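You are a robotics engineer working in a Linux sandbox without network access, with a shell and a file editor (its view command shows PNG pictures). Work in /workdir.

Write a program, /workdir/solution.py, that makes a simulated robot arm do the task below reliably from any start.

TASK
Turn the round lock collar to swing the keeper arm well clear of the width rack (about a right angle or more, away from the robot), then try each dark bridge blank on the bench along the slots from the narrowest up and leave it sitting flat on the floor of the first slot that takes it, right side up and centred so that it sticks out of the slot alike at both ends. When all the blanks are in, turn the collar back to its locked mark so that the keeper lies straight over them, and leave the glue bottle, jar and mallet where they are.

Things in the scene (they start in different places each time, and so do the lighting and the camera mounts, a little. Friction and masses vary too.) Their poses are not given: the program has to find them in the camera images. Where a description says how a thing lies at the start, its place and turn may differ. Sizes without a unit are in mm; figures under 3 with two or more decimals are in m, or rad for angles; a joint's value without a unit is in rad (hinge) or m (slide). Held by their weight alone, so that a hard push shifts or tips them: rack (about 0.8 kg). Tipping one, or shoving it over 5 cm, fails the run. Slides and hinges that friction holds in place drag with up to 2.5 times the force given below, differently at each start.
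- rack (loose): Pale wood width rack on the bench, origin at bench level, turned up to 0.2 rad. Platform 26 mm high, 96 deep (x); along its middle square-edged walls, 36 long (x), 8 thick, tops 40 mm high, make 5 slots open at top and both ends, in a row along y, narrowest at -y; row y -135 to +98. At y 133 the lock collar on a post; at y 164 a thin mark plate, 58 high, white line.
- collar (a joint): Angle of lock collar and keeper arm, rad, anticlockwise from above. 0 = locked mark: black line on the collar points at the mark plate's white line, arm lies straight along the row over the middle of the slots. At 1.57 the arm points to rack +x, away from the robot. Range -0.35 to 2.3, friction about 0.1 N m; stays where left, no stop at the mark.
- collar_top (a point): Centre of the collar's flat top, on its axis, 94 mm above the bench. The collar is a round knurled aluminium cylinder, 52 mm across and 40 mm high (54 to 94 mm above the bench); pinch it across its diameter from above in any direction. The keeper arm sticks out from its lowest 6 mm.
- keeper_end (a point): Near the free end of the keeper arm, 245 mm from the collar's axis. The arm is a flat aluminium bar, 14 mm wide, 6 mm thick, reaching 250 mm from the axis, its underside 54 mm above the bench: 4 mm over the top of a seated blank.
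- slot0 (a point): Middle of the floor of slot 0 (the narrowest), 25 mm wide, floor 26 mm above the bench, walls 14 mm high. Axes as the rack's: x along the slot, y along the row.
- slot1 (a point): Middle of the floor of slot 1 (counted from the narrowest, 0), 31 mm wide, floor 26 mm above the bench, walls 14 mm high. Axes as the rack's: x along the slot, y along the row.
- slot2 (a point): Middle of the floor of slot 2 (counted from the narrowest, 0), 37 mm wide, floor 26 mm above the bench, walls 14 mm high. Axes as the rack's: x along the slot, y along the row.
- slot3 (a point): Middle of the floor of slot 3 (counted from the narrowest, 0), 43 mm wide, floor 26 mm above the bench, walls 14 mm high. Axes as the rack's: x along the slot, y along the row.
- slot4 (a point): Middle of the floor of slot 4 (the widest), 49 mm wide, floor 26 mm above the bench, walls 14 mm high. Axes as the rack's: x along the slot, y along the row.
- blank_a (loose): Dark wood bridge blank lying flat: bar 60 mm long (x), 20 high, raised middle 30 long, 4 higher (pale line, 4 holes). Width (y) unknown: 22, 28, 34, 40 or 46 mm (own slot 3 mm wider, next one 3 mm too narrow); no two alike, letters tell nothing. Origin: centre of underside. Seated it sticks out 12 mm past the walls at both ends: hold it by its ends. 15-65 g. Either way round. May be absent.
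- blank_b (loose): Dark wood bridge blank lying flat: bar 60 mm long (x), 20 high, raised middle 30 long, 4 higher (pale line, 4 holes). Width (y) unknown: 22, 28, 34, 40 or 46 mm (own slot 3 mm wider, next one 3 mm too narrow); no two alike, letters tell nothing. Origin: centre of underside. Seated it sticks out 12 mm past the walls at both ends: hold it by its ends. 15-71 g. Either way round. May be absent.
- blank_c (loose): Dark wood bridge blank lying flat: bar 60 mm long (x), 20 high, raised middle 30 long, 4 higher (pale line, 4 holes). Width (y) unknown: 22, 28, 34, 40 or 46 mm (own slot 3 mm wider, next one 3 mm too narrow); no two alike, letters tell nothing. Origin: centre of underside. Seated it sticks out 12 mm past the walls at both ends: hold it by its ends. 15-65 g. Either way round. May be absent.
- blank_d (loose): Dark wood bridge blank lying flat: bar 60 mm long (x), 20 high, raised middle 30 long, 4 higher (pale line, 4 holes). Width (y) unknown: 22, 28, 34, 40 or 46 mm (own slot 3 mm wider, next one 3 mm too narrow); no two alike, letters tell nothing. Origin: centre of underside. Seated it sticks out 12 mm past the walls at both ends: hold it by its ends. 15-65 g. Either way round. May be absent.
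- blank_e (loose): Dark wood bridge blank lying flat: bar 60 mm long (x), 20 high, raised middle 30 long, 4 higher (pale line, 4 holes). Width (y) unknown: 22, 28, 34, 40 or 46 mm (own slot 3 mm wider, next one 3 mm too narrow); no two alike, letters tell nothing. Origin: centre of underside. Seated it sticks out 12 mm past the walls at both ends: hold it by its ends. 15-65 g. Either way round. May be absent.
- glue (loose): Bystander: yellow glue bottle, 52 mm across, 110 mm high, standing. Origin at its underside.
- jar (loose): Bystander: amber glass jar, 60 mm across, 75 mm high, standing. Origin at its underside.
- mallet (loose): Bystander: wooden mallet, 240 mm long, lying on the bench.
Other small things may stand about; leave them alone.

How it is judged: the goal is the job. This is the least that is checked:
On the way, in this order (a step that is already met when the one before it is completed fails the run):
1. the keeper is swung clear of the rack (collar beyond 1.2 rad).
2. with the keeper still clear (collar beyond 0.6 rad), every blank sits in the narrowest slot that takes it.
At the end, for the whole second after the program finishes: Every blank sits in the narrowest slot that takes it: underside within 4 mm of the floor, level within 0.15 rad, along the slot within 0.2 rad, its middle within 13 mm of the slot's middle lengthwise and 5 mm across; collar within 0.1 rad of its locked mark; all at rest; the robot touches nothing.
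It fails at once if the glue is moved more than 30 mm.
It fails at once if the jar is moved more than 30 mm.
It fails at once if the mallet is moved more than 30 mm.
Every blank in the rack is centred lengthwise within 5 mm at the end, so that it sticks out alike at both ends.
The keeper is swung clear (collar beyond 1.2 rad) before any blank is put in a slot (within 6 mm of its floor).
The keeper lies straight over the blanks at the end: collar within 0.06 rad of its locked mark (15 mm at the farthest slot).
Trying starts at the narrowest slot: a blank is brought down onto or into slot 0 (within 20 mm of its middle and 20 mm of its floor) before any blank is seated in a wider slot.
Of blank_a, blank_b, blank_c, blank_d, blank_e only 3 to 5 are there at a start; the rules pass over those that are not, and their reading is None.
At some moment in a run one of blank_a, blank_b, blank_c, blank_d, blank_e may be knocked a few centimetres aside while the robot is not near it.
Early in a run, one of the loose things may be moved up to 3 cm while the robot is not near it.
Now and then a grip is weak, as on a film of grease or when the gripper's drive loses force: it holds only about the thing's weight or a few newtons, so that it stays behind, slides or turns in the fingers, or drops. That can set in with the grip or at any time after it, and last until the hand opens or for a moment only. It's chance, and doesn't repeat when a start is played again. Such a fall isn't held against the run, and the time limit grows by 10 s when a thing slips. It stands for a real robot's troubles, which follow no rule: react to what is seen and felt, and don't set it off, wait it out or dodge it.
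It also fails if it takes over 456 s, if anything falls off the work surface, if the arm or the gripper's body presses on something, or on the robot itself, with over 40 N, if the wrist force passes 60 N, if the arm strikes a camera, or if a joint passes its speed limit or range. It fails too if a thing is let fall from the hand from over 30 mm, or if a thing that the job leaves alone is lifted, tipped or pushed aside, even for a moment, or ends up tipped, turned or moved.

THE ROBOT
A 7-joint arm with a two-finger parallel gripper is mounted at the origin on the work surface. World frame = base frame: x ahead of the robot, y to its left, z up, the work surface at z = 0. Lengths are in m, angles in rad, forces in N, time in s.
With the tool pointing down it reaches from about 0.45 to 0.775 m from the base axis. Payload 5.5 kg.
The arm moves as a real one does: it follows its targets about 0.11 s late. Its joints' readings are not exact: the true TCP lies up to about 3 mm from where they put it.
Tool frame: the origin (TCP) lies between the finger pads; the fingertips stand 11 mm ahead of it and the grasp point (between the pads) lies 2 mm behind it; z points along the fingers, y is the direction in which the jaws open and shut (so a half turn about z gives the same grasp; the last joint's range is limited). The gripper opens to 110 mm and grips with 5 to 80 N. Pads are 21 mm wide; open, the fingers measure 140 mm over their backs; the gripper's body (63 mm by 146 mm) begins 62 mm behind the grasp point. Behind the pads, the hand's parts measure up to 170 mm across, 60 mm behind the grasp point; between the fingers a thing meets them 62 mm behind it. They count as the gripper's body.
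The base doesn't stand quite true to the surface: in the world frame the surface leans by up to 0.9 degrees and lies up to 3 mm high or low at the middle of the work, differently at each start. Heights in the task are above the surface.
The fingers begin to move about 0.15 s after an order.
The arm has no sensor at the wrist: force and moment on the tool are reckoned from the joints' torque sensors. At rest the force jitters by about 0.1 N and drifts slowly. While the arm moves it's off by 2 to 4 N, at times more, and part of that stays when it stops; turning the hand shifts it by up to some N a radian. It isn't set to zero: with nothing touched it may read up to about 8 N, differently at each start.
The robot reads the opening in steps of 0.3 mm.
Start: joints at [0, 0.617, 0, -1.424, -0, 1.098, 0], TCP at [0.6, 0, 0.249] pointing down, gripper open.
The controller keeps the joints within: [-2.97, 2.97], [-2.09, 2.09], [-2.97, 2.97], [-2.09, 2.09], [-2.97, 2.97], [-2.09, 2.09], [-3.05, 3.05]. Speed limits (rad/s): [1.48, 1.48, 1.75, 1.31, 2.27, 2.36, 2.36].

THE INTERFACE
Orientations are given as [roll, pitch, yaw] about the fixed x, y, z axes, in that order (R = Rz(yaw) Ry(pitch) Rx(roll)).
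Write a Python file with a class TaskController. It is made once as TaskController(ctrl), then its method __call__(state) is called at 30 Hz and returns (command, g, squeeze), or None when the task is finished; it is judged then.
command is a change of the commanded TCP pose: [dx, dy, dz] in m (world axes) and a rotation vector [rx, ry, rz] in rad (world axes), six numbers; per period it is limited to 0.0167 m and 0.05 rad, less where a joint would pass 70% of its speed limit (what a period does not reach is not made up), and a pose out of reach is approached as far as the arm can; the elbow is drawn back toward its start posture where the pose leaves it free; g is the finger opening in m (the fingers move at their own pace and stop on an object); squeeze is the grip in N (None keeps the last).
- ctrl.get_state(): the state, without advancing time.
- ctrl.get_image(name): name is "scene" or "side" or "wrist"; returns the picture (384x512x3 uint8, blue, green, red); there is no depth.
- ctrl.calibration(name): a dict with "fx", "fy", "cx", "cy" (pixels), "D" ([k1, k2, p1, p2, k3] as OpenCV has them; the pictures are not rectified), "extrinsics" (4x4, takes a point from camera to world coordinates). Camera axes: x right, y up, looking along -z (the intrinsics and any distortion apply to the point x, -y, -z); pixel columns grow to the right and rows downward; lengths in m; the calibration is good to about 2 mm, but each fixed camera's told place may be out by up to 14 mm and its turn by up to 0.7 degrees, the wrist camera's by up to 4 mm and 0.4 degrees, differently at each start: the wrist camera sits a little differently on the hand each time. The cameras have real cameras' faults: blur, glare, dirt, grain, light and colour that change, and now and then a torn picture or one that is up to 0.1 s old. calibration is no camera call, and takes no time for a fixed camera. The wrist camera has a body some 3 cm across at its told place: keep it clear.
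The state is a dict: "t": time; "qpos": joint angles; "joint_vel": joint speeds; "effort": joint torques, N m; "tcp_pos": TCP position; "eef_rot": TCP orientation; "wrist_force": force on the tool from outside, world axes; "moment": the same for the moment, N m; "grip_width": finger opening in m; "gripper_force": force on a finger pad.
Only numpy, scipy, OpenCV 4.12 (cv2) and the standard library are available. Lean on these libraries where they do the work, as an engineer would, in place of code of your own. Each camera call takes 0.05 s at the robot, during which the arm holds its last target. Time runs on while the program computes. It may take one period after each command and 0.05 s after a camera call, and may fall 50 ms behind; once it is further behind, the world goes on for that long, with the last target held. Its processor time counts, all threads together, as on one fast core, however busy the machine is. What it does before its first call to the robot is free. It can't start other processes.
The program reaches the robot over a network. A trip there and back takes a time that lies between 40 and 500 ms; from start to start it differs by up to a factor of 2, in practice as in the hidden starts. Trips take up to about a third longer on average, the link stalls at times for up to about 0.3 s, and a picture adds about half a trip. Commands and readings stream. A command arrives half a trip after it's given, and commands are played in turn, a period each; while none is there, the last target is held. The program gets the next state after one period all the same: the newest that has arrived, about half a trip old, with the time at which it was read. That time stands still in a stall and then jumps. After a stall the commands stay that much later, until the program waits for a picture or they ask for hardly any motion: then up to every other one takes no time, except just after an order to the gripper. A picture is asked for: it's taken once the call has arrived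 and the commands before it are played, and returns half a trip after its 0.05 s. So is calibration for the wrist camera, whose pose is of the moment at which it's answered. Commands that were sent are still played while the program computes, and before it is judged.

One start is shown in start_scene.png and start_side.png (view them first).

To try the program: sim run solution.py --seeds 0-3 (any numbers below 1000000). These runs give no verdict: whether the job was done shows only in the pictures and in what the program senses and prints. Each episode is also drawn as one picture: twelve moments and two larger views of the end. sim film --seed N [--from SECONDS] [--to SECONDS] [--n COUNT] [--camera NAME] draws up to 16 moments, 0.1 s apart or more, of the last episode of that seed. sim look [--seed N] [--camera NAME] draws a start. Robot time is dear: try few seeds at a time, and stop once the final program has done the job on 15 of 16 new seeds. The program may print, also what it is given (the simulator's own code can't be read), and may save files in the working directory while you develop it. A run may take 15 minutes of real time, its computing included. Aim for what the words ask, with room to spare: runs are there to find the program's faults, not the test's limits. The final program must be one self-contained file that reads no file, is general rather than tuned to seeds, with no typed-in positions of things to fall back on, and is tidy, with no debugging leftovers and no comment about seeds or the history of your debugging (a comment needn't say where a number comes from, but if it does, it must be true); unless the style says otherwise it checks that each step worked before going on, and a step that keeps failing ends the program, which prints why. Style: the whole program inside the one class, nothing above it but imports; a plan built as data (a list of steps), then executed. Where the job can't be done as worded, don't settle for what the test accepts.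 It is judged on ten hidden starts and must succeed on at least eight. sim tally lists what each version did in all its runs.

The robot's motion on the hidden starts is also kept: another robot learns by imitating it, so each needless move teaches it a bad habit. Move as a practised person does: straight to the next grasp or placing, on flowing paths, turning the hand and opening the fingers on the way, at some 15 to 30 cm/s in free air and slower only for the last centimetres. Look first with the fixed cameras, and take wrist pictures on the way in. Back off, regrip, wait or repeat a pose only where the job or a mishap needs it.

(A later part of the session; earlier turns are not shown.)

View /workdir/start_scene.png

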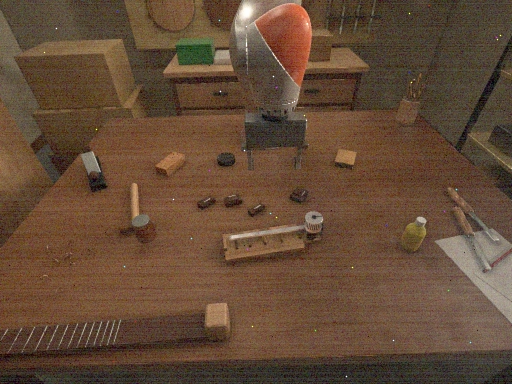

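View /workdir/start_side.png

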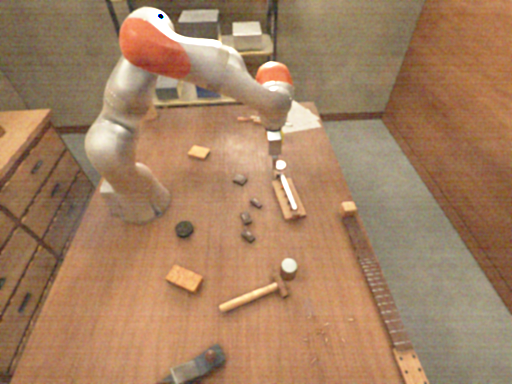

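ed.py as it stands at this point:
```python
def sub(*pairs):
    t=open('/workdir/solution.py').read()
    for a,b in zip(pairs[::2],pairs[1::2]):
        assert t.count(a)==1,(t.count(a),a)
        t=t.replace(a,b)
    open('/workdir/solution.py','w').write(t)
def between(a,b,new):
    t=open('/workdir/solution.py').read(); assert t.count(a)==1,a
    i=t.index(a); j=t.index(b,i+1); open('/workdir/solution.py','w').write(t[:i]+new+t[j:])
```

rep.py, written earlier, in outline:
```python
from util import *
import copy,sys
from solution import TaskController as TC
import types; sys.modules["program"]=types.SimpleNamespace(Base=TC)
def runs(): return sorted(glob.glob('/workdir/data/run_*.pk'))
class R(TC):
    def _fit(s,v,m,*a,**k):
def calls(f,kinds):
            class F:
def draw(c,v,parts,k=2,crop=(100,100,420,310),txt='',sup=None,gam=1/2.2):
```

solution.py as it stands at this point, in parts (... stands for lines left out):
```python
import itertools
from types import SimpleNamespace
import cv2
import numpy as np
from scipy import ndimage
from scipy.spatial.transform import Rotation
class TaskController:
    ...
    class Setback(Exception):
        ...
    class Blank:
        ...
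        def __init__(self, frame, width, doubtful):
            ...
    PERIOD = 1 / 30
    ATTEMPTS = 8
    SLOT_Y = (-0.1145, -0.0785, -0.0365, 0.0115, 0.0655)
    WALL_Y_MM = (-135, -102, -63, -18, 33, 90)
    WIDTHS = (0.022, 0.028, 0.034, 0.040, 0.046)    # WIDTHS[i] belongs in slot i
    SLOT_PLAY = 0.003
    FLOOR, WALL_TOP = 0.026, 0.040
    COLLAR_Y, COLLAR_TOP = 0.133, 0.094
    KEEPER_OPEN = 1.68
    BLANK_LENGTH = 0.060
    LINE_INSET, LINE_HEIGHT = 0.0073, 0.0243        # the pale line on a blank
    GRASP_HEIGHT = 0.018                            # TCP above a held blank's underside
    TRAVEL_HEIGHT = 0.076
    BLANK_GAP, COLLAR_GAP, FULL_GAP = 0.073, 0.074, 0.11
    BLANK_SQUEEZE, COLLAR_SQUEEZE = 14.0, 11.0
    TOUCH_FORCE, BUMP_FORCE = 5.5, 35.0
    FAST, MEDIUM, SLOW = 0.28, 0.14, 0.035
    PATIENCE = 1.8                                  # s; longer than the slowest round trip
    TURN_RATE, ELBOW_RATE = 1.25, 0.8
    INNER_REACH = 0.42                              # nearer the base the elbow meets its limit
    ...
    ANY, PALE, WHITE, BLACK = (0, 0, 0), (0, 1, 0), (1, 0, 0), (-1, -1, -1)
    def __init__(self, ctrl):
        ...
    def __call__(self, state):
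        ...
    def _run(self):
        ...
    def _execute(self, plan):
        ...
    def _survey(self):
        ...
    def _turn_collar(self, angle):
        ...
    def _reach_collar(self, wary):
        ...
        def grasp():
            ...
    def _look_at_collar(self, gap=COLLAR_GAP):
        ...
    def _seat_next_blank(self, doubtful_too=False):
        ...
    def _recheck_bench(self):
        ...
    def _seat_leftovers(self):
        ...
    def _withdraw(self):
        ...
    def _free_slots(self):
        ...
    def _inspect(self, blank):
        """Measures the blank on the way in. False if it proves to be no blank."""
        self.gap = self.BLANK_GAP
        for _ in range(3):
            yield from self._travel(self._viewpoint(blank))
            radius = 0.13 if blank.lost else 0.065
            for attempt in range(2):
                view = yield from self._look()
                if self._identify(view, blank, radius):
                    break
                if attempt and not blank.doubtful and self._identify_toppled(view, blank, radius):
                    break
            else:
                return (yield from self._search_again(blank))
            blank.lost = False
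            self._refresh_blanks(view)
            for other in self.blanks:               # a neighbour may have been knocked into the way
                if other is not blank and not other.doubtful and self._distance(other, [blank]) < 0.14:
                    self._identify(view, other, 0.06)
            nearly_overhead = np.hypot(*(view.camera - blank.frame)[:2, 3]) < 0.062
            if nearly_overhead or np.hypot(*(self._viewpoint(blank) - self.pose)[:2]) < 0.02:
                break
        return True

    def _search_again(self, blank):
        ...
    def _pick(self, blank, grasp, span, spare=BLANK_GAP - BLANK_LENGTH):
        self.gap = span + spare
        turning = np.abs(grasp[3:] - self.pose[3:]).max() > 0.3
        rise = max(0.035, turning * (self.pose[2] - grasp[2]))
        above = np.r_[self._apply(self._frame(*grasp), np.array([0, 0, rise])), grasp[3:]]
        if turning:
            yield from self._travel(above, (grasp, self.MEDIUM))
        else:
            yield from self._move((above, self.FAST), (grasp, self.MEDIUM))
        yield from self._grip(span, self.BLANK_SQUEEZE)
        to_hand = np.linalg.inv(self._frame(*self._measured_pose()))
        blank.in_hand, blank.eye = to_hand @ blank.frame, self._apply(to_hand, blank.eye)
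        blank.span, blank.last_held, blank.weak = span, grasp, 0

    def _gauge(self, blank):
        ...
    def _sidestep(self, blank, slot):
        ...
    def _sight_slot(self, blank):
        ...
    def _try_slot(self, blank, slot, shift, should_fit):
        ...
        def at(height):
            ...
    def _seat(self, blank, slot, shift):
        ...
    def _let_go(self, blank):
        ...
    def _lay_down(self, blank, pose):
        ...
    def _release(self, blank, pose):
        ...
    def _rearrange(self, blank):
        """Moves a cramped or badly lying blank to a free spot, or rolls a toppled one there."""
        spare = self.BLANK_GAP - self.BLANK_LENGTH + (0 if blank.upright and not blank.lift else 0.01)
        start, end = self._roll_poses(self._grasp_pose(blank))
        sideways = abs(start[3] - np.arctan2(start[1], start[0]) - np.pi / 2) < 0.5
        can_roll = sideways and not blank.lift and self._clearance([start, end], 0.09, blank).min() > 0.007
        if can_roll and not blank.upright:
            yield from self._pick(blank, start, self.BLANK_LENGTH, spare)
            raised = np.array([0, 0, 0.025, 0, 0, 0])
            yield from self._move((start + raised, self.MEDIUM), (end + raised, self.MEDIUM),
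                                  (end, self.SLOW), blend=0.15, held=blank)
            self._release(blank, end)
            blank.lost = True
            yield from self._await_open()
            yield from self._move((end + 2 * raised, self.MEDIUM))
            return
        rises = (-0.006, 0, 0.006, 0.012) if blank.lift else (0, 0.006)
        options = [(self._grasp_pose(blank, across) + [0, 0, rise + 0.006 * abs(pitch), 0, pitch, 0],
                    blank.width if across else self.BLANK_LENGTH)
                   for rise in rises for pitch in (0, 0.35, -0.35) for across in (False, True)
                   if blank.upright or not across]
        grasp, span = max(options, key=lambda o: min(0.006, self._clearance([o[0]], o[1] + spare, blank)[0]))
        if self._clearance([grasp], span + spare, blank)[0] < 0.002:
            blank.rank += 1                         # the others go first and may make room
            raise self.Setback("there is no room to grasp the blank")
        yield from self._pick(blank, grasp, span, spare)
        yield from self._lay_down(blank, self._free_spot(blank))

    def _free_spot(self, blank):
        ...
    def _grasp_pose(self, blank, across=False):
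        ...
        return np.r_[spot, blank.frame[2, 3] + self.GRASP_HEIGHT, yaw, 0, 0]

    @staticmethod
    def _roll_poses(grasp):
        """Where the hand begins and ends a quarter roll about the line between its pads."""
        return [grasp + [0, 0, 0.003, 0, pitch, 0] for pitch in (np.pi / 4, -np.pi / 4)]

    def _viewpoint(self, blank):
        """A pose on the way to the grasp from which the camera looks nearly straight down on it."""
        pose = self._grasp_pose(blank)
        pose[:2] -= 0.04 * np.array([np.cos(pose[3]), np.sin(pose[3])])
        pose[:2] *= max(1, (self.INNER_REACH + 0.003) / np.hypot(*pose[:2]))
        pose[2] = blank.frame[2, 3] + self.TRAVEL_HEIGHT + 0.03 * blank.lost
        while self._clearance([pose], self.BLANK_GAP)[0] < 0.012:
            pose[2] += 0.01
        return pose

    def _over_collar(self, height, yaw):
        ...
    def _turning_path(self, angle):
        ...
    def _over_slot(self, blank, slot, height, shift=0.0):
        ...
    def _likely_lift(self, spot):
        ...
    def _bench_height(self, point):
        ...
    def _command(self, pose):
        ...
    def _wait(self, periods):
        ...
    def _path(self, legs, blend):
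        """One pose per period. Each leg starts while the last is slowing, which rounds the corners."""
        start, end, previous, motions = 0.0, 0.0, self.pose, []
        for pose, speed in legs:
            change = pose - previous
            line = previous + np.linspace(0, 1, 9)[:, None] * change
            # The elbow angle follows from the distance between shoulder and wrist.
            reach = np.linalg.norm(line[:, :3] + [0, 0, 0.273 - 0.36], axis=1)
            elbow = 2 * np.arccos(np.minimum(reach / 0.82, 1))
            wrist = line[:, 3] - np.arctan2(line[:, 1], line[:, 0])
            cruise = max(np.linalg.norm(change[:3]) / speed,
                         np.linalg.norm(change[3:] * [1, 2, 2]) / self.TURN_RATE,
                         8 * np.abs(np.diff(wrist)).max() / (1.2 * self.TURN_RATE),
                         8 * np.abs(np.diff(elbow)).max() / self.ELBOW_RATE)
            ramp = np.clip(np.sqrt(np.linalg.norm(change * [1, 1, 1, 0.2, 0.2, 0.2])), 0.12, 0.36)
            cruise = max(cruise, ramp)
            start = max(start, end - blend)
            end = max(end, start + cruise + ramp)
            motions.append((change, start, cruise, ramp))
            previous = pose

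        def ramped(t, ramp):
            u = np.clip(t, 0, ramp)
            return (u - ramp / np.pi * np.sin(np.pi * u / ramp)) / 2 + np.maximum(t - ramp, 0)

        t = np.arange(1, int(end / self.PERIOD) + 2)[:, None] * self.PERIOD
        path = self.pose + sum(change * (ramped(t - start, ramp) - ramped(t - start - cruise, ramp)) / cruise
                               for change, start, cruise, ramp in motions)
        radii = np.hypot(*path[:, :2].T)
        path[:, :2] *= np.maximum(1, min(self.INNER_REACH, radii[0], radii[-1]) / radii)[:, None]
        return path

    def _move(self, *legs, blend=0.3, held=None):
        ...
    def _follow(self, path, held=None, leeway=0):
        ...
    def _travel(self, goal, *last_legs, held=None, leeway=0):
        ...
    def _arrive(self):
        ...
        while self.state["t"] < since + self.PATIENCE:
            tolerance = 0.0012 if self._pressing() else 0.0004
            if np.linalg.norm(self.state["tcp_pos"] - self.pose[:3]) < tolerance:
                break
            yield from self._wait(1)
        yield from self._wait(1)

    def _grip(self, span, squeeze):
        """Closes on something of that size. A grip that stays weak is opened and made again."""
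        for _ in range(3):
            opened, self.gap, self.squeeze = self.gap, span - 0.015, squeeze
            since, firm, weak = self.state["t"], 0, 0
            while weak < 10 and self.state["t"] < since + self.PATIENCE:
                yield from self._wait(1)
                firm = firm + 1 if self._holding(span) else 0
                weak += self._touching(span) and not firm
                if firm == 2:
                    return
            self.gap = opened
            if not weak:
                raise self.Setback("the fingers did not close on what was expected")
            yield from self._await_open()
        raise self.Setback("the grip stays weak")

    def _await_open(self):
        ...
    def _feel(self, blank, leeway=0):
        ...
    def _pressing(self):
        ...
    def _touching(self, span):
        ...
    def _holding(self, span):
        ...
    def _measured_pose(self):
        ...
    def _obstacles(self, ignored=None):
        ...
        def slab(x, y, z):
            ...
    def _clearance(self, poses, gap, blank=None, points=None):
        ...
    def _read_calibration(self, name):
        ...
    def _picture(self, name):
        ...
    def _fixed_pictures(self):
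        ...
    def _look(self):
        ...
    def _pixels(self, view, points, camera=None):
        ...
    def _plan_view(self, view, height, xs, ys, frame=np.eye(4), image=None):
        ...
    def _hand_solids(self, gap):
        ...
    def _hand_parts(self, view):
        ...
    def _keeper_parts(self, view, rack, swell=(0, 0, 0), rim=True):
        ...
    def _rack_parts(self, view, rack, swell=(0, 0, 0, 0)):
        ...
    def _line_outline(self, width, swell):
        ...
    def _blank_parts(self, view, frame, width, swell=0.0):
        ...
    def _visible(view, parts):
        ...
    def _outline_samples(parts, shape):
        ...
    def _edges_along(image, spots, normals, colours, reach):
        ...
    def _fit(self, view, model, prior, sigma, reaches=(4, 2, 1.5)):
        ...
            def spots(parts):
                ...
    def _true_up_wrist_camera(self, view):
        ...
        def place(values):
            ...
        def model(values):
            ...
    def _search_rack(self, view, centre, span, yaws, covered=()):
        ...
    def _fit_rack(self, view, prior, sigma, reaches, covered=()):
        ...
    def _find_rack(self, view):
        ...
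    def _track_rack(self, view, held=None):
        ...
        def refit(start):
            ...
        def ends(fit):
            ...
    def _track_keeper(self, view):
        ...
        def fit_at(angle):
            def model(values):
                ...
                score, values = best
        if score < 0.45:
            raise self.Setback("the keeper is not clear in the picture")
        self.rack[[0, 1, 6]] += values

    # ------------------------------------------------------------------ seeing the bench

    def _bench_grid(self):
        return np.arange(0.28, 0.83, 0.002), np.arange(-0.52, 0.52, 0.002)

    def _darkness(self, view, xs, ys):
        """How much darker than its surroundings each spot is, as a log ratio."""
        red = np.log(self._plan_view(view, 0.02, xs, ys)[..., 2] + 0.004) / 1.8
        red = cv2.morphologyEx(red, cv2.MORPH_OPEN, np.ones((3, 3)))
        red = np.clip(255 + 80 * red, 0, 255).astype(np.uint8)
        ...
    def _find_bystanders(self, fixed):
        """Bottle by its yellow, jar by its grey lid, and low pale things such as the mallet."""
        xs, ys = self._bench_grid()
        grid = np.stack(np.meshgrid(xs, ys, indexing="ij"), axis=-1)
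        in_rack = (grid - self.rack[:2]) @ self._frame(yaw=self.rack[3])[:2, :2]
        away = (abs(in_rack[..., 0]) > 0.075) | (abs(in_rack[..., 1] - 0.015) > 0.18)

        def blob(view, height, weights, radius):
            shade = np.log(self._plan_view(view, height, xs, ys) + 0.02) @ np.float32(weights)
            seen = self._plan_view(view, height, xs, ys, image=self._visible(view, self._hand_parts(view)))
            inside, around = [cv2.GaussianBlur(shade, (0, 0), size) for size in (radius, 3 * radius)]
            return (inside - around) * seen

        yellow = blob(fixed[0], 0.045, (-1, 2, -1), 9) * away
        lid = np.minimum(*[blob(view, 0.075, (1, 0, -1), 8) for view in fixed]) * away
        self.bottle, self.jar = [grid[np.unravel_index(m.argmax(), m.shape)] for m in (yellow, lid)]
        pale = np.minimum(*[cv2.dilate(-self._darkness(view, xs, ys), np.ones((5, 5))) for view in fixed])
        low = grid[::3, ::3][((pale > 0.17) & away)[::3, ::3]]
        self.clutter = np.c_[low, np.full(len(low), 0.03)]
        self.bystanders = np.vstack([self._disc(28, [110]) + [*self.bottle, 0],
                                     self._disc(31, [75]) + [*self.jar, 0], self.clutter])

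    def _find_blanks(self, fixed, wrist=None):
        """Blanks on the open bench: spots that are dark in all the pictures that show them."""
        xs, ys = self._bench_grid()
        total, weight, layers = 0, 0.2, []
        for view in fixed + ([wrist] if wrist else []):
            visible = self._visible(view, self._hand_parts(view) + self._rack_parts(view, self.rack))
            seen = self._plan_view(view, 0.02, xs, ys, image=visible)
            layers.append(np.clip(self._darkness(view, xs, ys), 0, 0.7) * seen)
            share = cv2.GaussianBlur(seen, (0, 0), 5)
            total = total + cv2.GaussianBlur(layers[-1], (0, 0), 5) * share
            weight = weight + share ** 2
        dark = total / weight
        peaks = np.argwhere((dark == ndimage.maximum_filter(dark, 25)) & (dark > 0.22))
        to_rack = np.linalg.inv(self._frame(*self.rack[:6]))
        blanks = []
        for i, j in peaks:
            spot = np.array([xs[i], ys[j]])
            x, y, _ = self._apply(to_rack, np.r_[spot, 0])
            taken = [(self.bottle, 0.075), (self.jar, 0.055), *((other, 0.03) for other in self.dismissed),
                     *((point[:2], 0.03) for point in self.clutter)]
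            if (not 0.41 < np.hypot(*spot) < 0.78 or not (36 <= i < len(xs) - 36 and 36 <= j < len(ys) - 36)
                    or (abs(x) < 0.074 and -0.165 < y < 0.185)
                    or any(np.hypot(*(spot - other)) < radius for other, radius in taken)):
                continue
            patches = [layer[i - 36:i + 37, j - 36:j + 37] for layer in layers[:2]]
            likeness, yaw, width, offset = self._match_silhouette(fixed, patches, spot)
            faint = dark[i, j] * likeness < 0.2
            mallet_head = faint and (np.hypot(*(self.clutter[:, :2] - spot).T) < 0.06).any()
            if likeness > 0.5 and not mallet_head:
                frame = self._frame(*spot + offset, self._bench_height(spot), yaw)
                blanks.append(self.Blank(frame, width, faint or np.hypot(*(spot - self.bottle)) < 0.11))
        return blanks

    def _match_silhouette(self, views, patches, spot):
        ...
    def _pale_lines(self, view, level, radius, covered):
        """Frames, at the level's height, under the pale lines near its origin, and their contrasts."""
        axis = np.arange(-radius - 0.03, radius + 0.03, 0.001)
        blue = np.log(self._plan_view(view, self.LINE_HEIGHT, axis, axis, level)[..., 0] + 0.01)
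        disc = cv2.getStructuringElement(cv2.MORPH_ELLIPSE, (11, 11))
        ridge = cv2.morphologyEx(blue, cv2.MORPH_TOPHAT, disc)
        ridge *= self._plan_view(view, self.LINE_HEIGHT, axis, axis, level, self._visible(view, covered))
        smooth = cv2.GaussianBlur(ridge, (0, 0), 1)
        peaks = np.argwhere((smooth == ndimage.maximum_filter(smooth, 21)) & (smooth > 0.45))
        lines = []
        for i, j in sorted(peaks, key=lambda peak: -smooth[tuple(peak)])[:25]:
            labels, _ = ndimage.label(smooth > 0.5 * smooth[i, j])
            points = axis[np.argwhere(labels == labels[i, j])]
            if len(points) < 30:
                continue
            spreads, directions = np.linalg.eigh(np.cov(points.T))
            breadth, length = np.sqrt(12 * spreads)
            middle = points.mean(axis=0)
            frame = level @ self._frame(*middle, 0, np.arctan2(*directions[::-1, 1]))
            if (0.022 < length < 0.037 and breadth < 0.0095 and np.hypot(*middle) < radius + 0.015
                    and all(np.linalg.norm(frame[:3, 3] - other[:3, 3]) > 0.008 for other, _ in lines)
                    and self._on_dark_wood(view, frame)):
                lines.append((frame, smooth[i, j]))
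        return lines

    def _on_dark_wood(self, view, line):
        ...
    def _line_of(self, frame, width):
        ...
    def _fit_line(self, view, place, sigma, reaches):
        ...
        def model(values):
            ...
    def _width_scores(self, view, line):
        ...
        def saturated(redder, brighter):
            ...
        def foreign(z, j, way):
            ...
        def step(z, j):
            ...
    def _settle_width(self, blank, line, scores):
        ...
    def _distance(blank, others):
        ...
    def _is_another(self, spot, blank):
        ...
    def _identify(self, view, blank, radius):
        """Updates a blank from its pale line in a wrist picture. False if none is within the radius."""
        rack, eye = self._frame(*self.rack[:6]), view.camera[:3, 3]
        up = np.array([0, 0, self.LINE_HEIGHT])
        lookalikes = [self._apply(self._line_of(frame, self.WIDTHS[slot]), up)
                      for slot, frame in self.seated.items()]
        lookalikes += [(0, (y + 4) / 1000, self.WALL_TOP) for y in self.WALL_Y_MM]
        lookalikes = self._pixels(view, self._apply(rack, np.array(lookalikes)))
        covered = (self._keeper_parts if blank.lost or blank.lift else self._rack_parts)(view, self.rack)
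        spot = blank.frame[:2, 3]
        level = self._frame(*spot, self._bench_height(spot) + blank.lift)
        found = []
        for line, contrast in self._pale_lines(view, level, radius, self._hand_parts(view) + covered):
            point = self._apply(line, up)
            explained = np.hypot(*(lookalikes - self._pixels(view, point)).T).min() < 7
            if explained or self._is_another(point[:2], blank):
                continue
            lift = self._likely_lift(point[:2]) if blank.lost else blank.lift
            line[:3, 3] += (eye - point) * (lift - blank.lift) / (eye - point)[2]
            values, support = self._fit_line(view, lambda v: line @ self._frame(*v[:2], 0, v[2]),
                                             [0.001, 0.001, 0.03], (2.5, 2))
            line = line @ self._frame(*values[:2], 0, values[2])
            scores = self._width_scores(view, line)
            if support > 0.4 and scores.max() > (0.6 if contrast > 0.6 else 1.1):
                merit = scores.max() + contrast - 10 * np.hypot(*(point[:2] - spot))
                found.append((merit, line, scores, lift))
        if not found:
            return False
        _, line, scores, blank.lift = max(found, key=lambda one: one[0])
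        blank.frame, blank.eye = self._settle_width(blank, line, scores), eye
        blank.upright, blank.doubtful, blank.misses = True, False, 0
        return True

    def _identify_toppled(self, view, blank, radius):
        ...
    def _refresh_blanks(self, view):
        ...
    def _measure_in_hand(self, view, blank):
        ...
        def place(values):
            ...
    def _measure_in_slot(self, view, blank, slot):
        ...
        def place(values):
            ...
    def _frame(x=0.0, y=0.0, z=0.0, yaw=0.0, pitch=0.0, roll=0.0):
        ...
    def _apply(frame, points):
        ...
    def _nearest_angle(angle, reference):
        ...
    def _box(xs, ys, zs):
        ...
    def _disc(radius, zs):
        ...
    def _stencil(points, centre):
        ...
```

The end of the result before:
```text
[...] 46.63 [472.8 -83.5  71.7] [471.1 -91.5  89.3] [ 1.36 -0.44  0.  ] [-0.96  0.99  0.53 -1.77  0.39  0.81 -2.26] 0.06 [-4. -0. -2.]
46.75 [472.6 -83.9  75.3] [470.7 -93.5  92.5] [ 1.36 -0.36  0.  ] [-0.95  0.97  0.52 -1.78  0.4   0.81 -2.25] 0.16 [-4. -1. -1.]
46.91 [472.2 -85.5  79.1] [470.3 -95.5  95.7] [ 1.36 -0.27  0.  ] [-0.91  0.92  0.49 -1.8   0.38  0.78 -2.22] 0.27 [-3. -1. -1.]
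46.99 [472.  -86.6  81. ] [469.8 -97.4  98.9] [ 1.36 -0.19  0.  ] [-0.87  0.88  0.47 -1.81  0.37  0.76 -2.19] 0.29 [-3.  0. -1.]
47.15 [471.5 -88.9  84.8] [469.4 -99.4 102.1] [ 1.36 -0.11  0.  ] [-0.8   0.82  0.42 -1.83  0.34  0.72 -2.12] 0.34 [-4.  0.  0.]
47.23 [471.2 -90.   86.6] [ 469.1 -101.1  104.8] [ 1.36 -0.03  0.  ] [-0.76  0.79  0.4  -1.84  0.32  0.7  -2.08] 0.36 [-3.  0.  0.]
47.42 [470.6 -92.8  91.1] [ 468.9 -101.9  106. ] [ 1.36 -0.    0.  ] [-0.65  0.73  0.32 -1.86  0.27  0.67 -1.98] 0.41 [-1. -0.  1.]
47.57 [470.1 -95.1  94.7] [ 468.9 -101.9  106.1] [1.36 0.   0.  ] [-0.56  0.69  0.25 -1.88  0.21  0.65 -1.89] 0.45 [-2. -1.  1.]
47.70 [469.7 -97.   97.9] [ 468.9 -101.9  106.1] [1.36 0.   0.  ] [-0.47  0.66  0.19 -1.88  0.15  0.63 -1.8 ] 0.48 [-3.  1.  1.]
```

```bash
cd /workdir && python3 -c "
import cv2,numpy as np
im=cv2.imread('m2.png'); t=[im[225*r:225*r+225,300*c:300*c+300] for r in range(3) for c in range(4)]
a=np.hstack([cv2.resize(x[60:150,105:195],None,fx=4,fy=4,interpolation=cv2.INTER_CUBIC) for x in (t[6],t[8],t[10],t[11])])
b=cv2.imread('pics/film_82_300.png')[675:]; cv2.imwrite('m.png',np.vstack([a,cv2.resize(b,(1440,554))]))"
```

View /workdir/m.png

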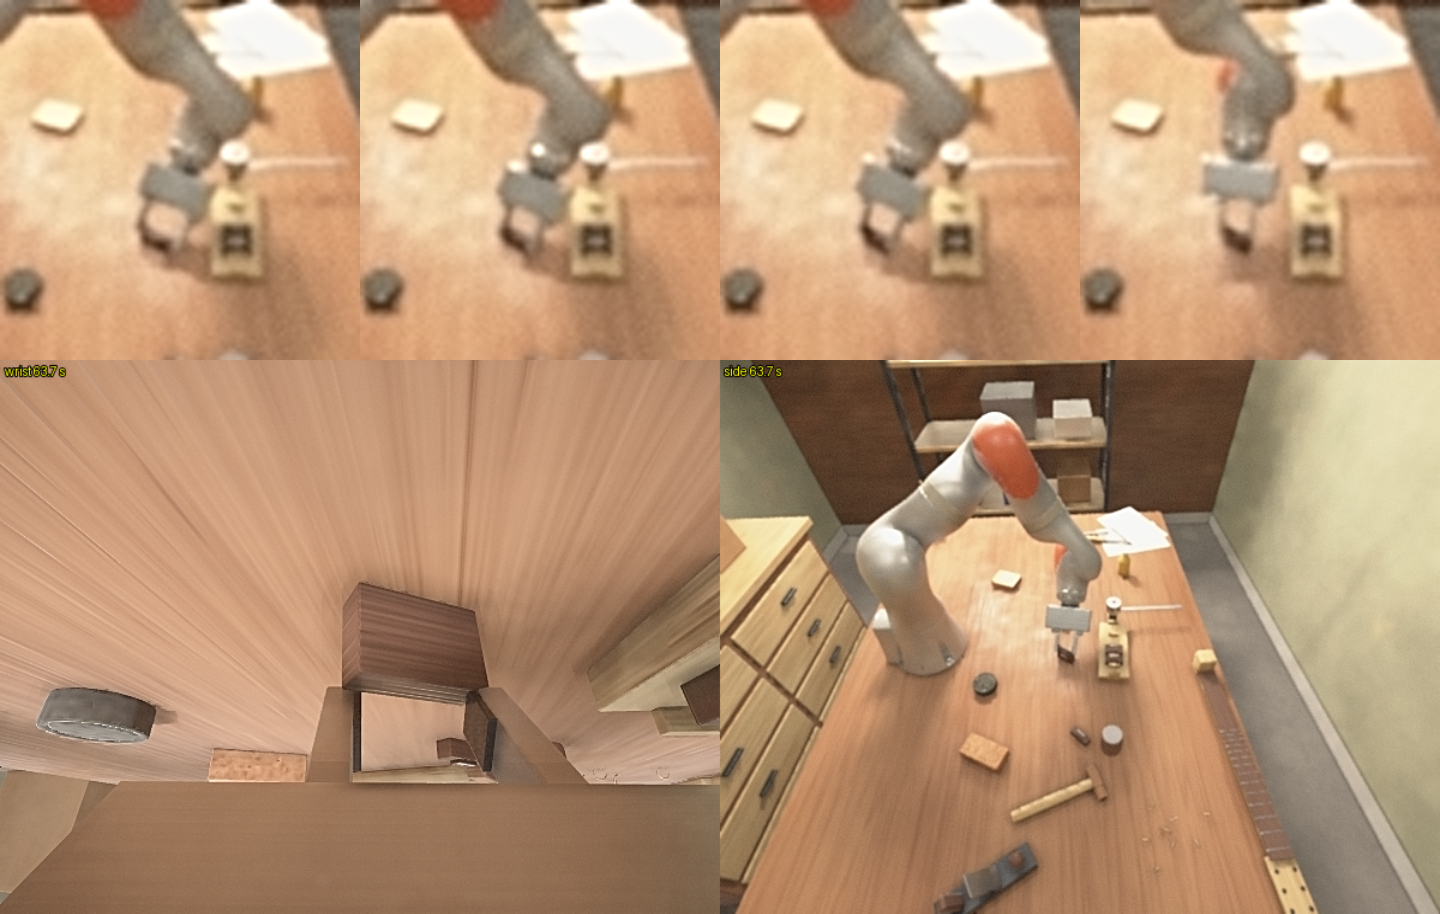

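```bash
cd /workdir && cp solution.py prev.py && cat > e.py <<'E'
from ed import *
sub("change[3:] * [1, 2, 2]","change[3:] * [1, 3, 3]",
"""        if turning:
            yield from self._travel(above, (grasp, self.MEDIUM))
""","""        if grasp[4]:                                # tilting works the joints hard
            yield from self._travel(above)
            yield from self._catch_up()
            yield from self._move((above, self.MEDIUM), (grasp, self.MEDIUM / 2))
        elif turning:
            yield from self._travel(above, (grasp, self.MEDIUM))
""",
"""            raised = np.array([0, 0, 0.025, 0, 0, 0])
            yield from self._move((start + raised, self.MEDIUM), (end + raised, self.MEDIUM),
                                  (end, self.SLOW), blend=0.15, held=blank)
""","""            raised = np.array([0, 0, 0.045, 0, 0, 0])
            yield from self._move((start + raised, self.MEDIUM), (end + raised, self.MEDIUM), held=blank)
            yield from self._catch_up()
            yield from self._move((end, self.SLOW), held=blank)
""","(end + 2 * raised, self.MEDIUM)","(end + raised, self.MEDIUM)",
"    def _grip(self","""    def _catch_up(self):
        \"\"\"Takes over the arm's real pose, as a command that a joint cannot follow is cut short.\"\"\"
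        yield from self._arrive()
        self.pose = self._measured_pose()

    def _grip(self""",
"""            yield from self._travel(self._viewpoint(blank))
            radius = 0.13 if blank.lost else 0.065
            for attempt in range(2):
                view""","""            radius = 0.13 if blank.lost else 0.065
            may_have_toppled = blank.lost or not blank.upright
            for attempt in range(2):                # the second past any glare or dirt on the lens
                yield from self._travel(self._viewpoint(blank, 0.04 + 0.03 * attempt))
                view""",
"if attempt and not blank.doubtful and self","if attempt and may_have_toppled and self",
"def _viewpoint(self, blank):","def _viewpoint(self, blank, back=0.04):","pose[:2] -= 0.04 * np","pose[:2] -= back * np",
"smooth > 0.5 * smooth[i, j]","smooth > 0.4 * smooth[i, j]","0.022 < length < 0.037 and breadth < 0.0095","0.018 < length < 0.038 and breadth < 0.01",
"[0.001, 0.001, 0.03], (2.5, 2))","[0.002, 0.001, 0.03], (4, 2.5, 2))",
"np.arange(0.28, 0.83, 0.002), np.arange(-0.52, 0.52, 0.002)","np.arange(0.2, 0.85, 0.002), np.arange(-0.55, 0.55, 0.002)",
"        for i, j in peaks:\n            spot","        for i, j in sorted(peaks, key=lambda peak: -dark[tuple(peak)]):\n            spot",
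"*((point[:2], 0.03) for point in self.clutter)]","*((point[:2], 0.03) for point in self.clutter), *((b.frame[:2, 3], 0.035) for b in blanks)]")
E
python3 e.py; cat > t39.py <<'E'
from rep import *
import prev,time
seen=set()
def items():
    for f in sorted(glob.glob('r3/*.pk')+glob.glob('s30*/*.pk')):
        rec,log,cams=pickle.load(open(f,'rb')); c0,*_=next(calls(f,('rack',))); key=tuple(np.round(c0.bottle/.02))+tuple(np.round(c0.jar/.02))
        if key in seen: continue
        seen.add(key); yield f,rec,cams
for f,rec,cams in items():
    o=[]
    for K in (prev.TaskController,TC):
        class F:
            get_state=staticmethod(lambda:rec[2]['state']); get_image=staticmethod(lambda n:[r['raw'] for r in rec if r['name']==n][0])
        c=K(F); c.cameras=copy.deepcopy(cams); c._read_calibration=lambda n:None; c._true_up_wrist_camera=lambda v:None; t=time.time(); list(c._survey()); o.append(c); t=time.time()-t
    a,b=o; new=[(x.frame[:2,3],x.doubtful) for x in b.blanks if b._distance(x,a.blanks)>.012]
    print(f[-13:],len(a.blanks),len(b.blanks),sum(x.scores is not None for x in a.blanks),sum(x.scores is not None for x in b.blanks),new,[x.frame[:2,3] for x in a.blanks if b._distance(x,b.blanks)>.012],round(t,2),'MOVED' if np.abs(np.r_[a.bottle-b.bottle,a.jar-b.jar]).max()>.006 else '')
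E
python3 t39.py; cat > t40.py <<'E'
from rep import *
import prev
n=0
for f in sorted(glob.glob('r3/*.pk')+glob.glob('s30*/*.pk')):
    for c,v,w,a,t in calls(f,('identify',)):
        if a[1]<.062: continue
        p=prev.TaskController(c.ctrl); a2,p.blanks=copy.deepcopy((a,c.blanks)); p.rack=c.rack; p.seated=c.seated
        x=p._identify(v,*a2); y=c._identify(v,*a); n+=1; d=np.hypot(*(a[0].frame-a2[0].frame)[:2,3])*1e3
        if x!=y or d>.5: print(f[-13:],round(t,1),x,y,round(d,1),a2[0].width,a[0].width,a[0].lift)
print(n)
E
python3 t40.py
```

```text
9222938.25.pk 5 6 4 4 [(array([ 0.28, -0.44]), np.False_)] [] 0.87 
9222959.97.pk 5 5 2 2 [] [] 0.78 
9222976.15.pk 5 6 2 2 [(array([0.28, 0.31]), np.False_)] [] 0.79 
9223216.26.pk 4 6 1 1 [(array([ 0.54, -0.49]), np.True_), (array([0.27, 0.32]), np.True_)] [] 0.84 
9223217.75.pk 4 6 1 1 [(array([0.29, 0.31]), np.False_), (array([ 0.29, -0.43]), np.False_)] [] 0.77 
9223231.95.pk 5 5 3 3 [] [] 0.76 
9223270.48.pk 3 3 2 2 [] [] 0.67 
9223561.15.pk 3 4 1 1 [(array([ 0.29, -0.43]), np.False_)] [] 0.71 
9223565.61.pk 3 3 1 1 [] [] 0.67 
9223566.24.pk 4 4 3 3 [] [] 0.79 
9223866.58.pk 5 5 3 3 [] [] 0.8 
9223891.23.pk 3 3 1 1 [] [] 0.7 
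9223990.64.pk 5 5 2 2 [] [] 0.81 
9224032.91.pk 3 3 3 3 [] [] 0.68 
9224044.38.pk 5 5 2 2 [] [] 0.9 
9224047.26.pk 3 3 3 3 [] [] 0.74 
9224138.10.pk 3 3 1 2 [(array([ 0.42, -0.03]), False)] [array([ 0.46, -0.05])] 0.8 MOVED
9224152.03.pk 5 5 1 1 [] [] 0.78 
9224163.30.pk 5 6 3 3 [(array([0.28, 0.31]), np.False_)] [] 0.87 
9224174.92.pk 5 7 2 2 [(array([ 0.29, -0.43]), np.False_), (array([0.29, 0.31]), np.True_)] [] 0.98 
9224524.00.pk 4 5 2 2 [(array([ 0.28, -0.44]), np.False_)] [] 0.85 
9224663.58.pk 3 3 1 1 [] [] 0.67 
9225018.57.pk 3 4 0 0 [(array([0.28, 0.32]), np.False_)] [] 0.77 
9225031.22.pk 4 4 1 1 [] [] 0.7 
9225310.31.pk 6 6 2 2 [(array([0.27, 0.31]), np.False_)] [array([ 0.5 , -0.37])] 0.82 
9225221.18.pk 4 6 3 3 [(array([0.3 , 0.31]), np.False_), (array([ 0.33, -0.36]), np.False_)] [] 0.88 
9224006.75.pk 105.6 False True 111.5 0.028 0.028 0.033
9225310.31.pk 18.1 False True 8.8 0.028 0.028 0.0
9225310.31.pk 18.8 False True 8.8 0.028 0.028 0.0
9225310.31.pk 45.7 False True 3.6 0.034 0.04 0.0
9225310.31.pk 46.7 False True 3.2 0.034 0.04 0.0
216
```

```bash
cd /workdir && cat > t41.py <<'E'
exec(open('t39.py').read().split('for f,rec,cams in items')[0])
src=open('solution.py').read().replace("            faint = dark","            if spot[0]<.37 or abs(spot[1])>.42: print('   ',np.round((spot+offset)*1e3),round(dark[i,j],2),round(likeness,2),round(np.hypot(*(self.clutter[:,:2]-spot).T).min(),3))\n            faint = dark")
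ns={}; exec(src,ns); T2=ns['TaskController']; ims=[]
for f,rec,cams in items():
    class F:
        get_state=staticmethod(lambda:rec[2]['state']); get_image=staticmethod(lambda n:[r['raw'] for r in rec if r['name']==n][0])
    for K in (T2,prev.TaskController) if '4138' in f else (T2,):
        c=K(F); c.cameras=copy.deepcopy(cams); c._read_calibration=lambda n:None; c._true_up_wrist_camera=lambda v:None; list(c._survey())
        if '4138' in f:
            print(c.bottle,c.jar); xs,ys=T2._bench_grid(c); im=(c._plan_view(c._picture('scene'),.02,xs,ys)**(1/2.4)*255).astype(np.uint8)
            for p in np.rint((c.bystanders[:,:2]-[xs[0],ys[0]])[:,::-1]/.002).astype(int): cv2.circle(im,p,0,(255,0,0))
            ims.append(cv2.resize(im,(640,400)))
for c,v,w,a,t in calls('r3/run_1799224006.75.pk',('identify',)):
    if abs(t-105.6)<.1 and a[1]>.1: c._identify(v,*a); ims.append(cv2.resize(draw(c,v,c.fits[-1].parts,crop=(0,0,512,320)),(640,400)))
sheet(ims,3)
E
python3 t41.py
```

View /workdir/m.png

```text
    [ 280. -444.] 0.26 0.83 0.082
    [284. 314.] 0.34 0.72 0.032
    [ 540. -492.] 0.28 0.69 0.305
    [274. 322.] 0.26 0.57 0.736
    [ 292. -438.] 0.24 0.8 0.039
    [294. 306.] 0.32 0.71 0.719
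    [ 288. -432.] 0.26 0.82 0.038
    [ 356. -312.] 0.52 0.94 0.122
    [ 294. -432.] 0.27 0.85 0.036
    [352. 224.] 0.42 0.9 0.123
    [ 594. -486.] 0.27 0.54 0.05
    [ 600. -468.] 0.31 0.63 0.052
    [284. 332.] 0.26 0.6 0.03
    [ 286. -436.] 0.24 0.78 0.036
    [ 550. -448.] 0.26 0.66 0.051
    [614. 464.] 0.23 0.44 0.354
[0.26 0.33] [ 0.63 -0.39]
[0.28 0.32] [ 0.63 -0.39]
    [282. 314.] 0.48 0.89 0.466
    [ 288. -432.] 0.35 0.82 0.03
    [292. 314.] 0.29 0.66 0.47
    [ 584. -456.] 0.24 0.49 0.036
    [ 282. -438.] 0.35 0.85 0.033
    [ 554. -432.] 0.26 0.57 0.058
    [284. 320.] 0.31 0.8 0.744
    [ 288. -438.] 0.23 0.85 0.04
    [274. 308.] 0.43 0.73 0.385
    [298. 306.] 0.36 0.8 0.031
    [ 332. -360.] 0.35 0.91 0.156
```

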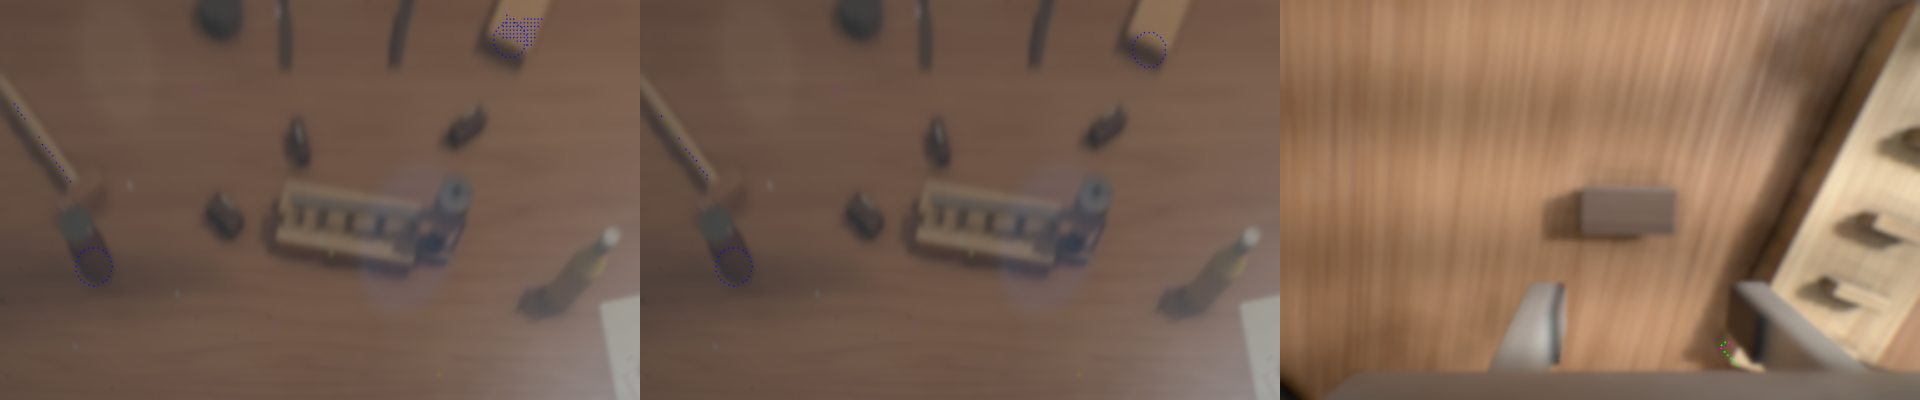

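```bash
cd /workdir && cat > e.py <<'E'
from ed import *
sub("np.arange(0.2, 0.85, 0.002), np.arange(-0.55, 0.55, 0.002)","np.arange(0.24, 0.85, 0.002), np.arange(-0.53, 0.53, 0.002)",
"""        yellow = blob(fixed[0], 0.045, (-1, 2, -1), 9) * away
        lid = np.minimum(*[blob(view, 0.075, (1, 0, -1), 8) for view in fixed]) * away
""","""        open_bench = away & (grid[..., 0] > 0.34)
        yellow = blob(fixed[0], 0.045, (-1, 2, -1), 9) * open_bench
        lid = np.minimum(*[blob(view, 0.075, (1, 0, -1), 8) for view in fixed]) * open_bench
""",
"(0.6 if contrast > 0.6 else 1.1)","(0.6 if contrast > 0.6 and not lift else 1.1)",
"""    def _bench_grid(self):
""","""    def _bench_grid(self):
        \"\"\"The work area in 2 mm cells, with a border of 36 cells.\"\"\"
""")
E
python3 e.py; python3 t39.py | awk '$2!=$3 || /MOVED/ || /array/'; python3 t40.py; cat > t42.py <<'E'
exec(open('t39.py').read().split('for f,rec,cams in items')[0])
ims=[]
for f,rec,cams in items():
    class F:
        get_state=staticmethod(lambda:rec[2]['state']); get_image=staticmethod(lambda n:[r['raw'] for r in rec if r['name']==n][0])
    c=TC(F); c.cameras=copy.deepcopy(cams); c._read_calibration=lambda n:None; c._true_up_wrist_camera=lambda v:None; list(c._survey())
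    xs,ys=c._bench_grid(); im=c._plan_view(c._picture('scene'),.02,xs,ys); im=(np.clip(im/np.median(im[...,2])*.5,0,1)**(1/2)*255).astype(np.uint8); px=lambda p:np.rint((p[...,:2]-[xs[0],ys[0]])[...,::-1]/.002).astype(int)
    for p in px(c.bystanders): cv2.circle(im,p,1,(255,0,0))
    for b in c.blanks: cv2.circle(im,px(b.frame[:2,3]),22,(0,0,255) if b.doubtful else (0,255,0))
    ims.append(cv2.resize(im,None,fx=.7,fy=.7,interpolation=cv2.INTER_AREA))
sheet(ims,5)
E
python3 t42.py
```

View /workdir/m.png

```text
9224138.10.pk 3 3 1 2 [(array([ 0.42, -0.03]), False)] [array([ 0.46, -0.05])] 0.73 MOVED
9224524.00.pk 4 5 2 2 [(array([ 0.55, -0.43]), np.True_)] [] 0.78 
9225310.31.pk 6 5 2 2 [] [array([ 0.5 , -0.37])] 0.79 
9225221.18.pk 4 5 3 3 [(array([ 0.33, -0.36]), np.False_)] [] 0.81 
9225310.31.pk 18.1 False True 8.8 0.028 0.028 0.0
9225310.31.pk 18.8 False True 8.8 0.028 0.028 0.0
9225310.31.pk 45.7 False True 3.6 0.034 0.04 0.0
9225310.31.pk 46.7 False True 3.2 0.034 0.04 0.0
216
```

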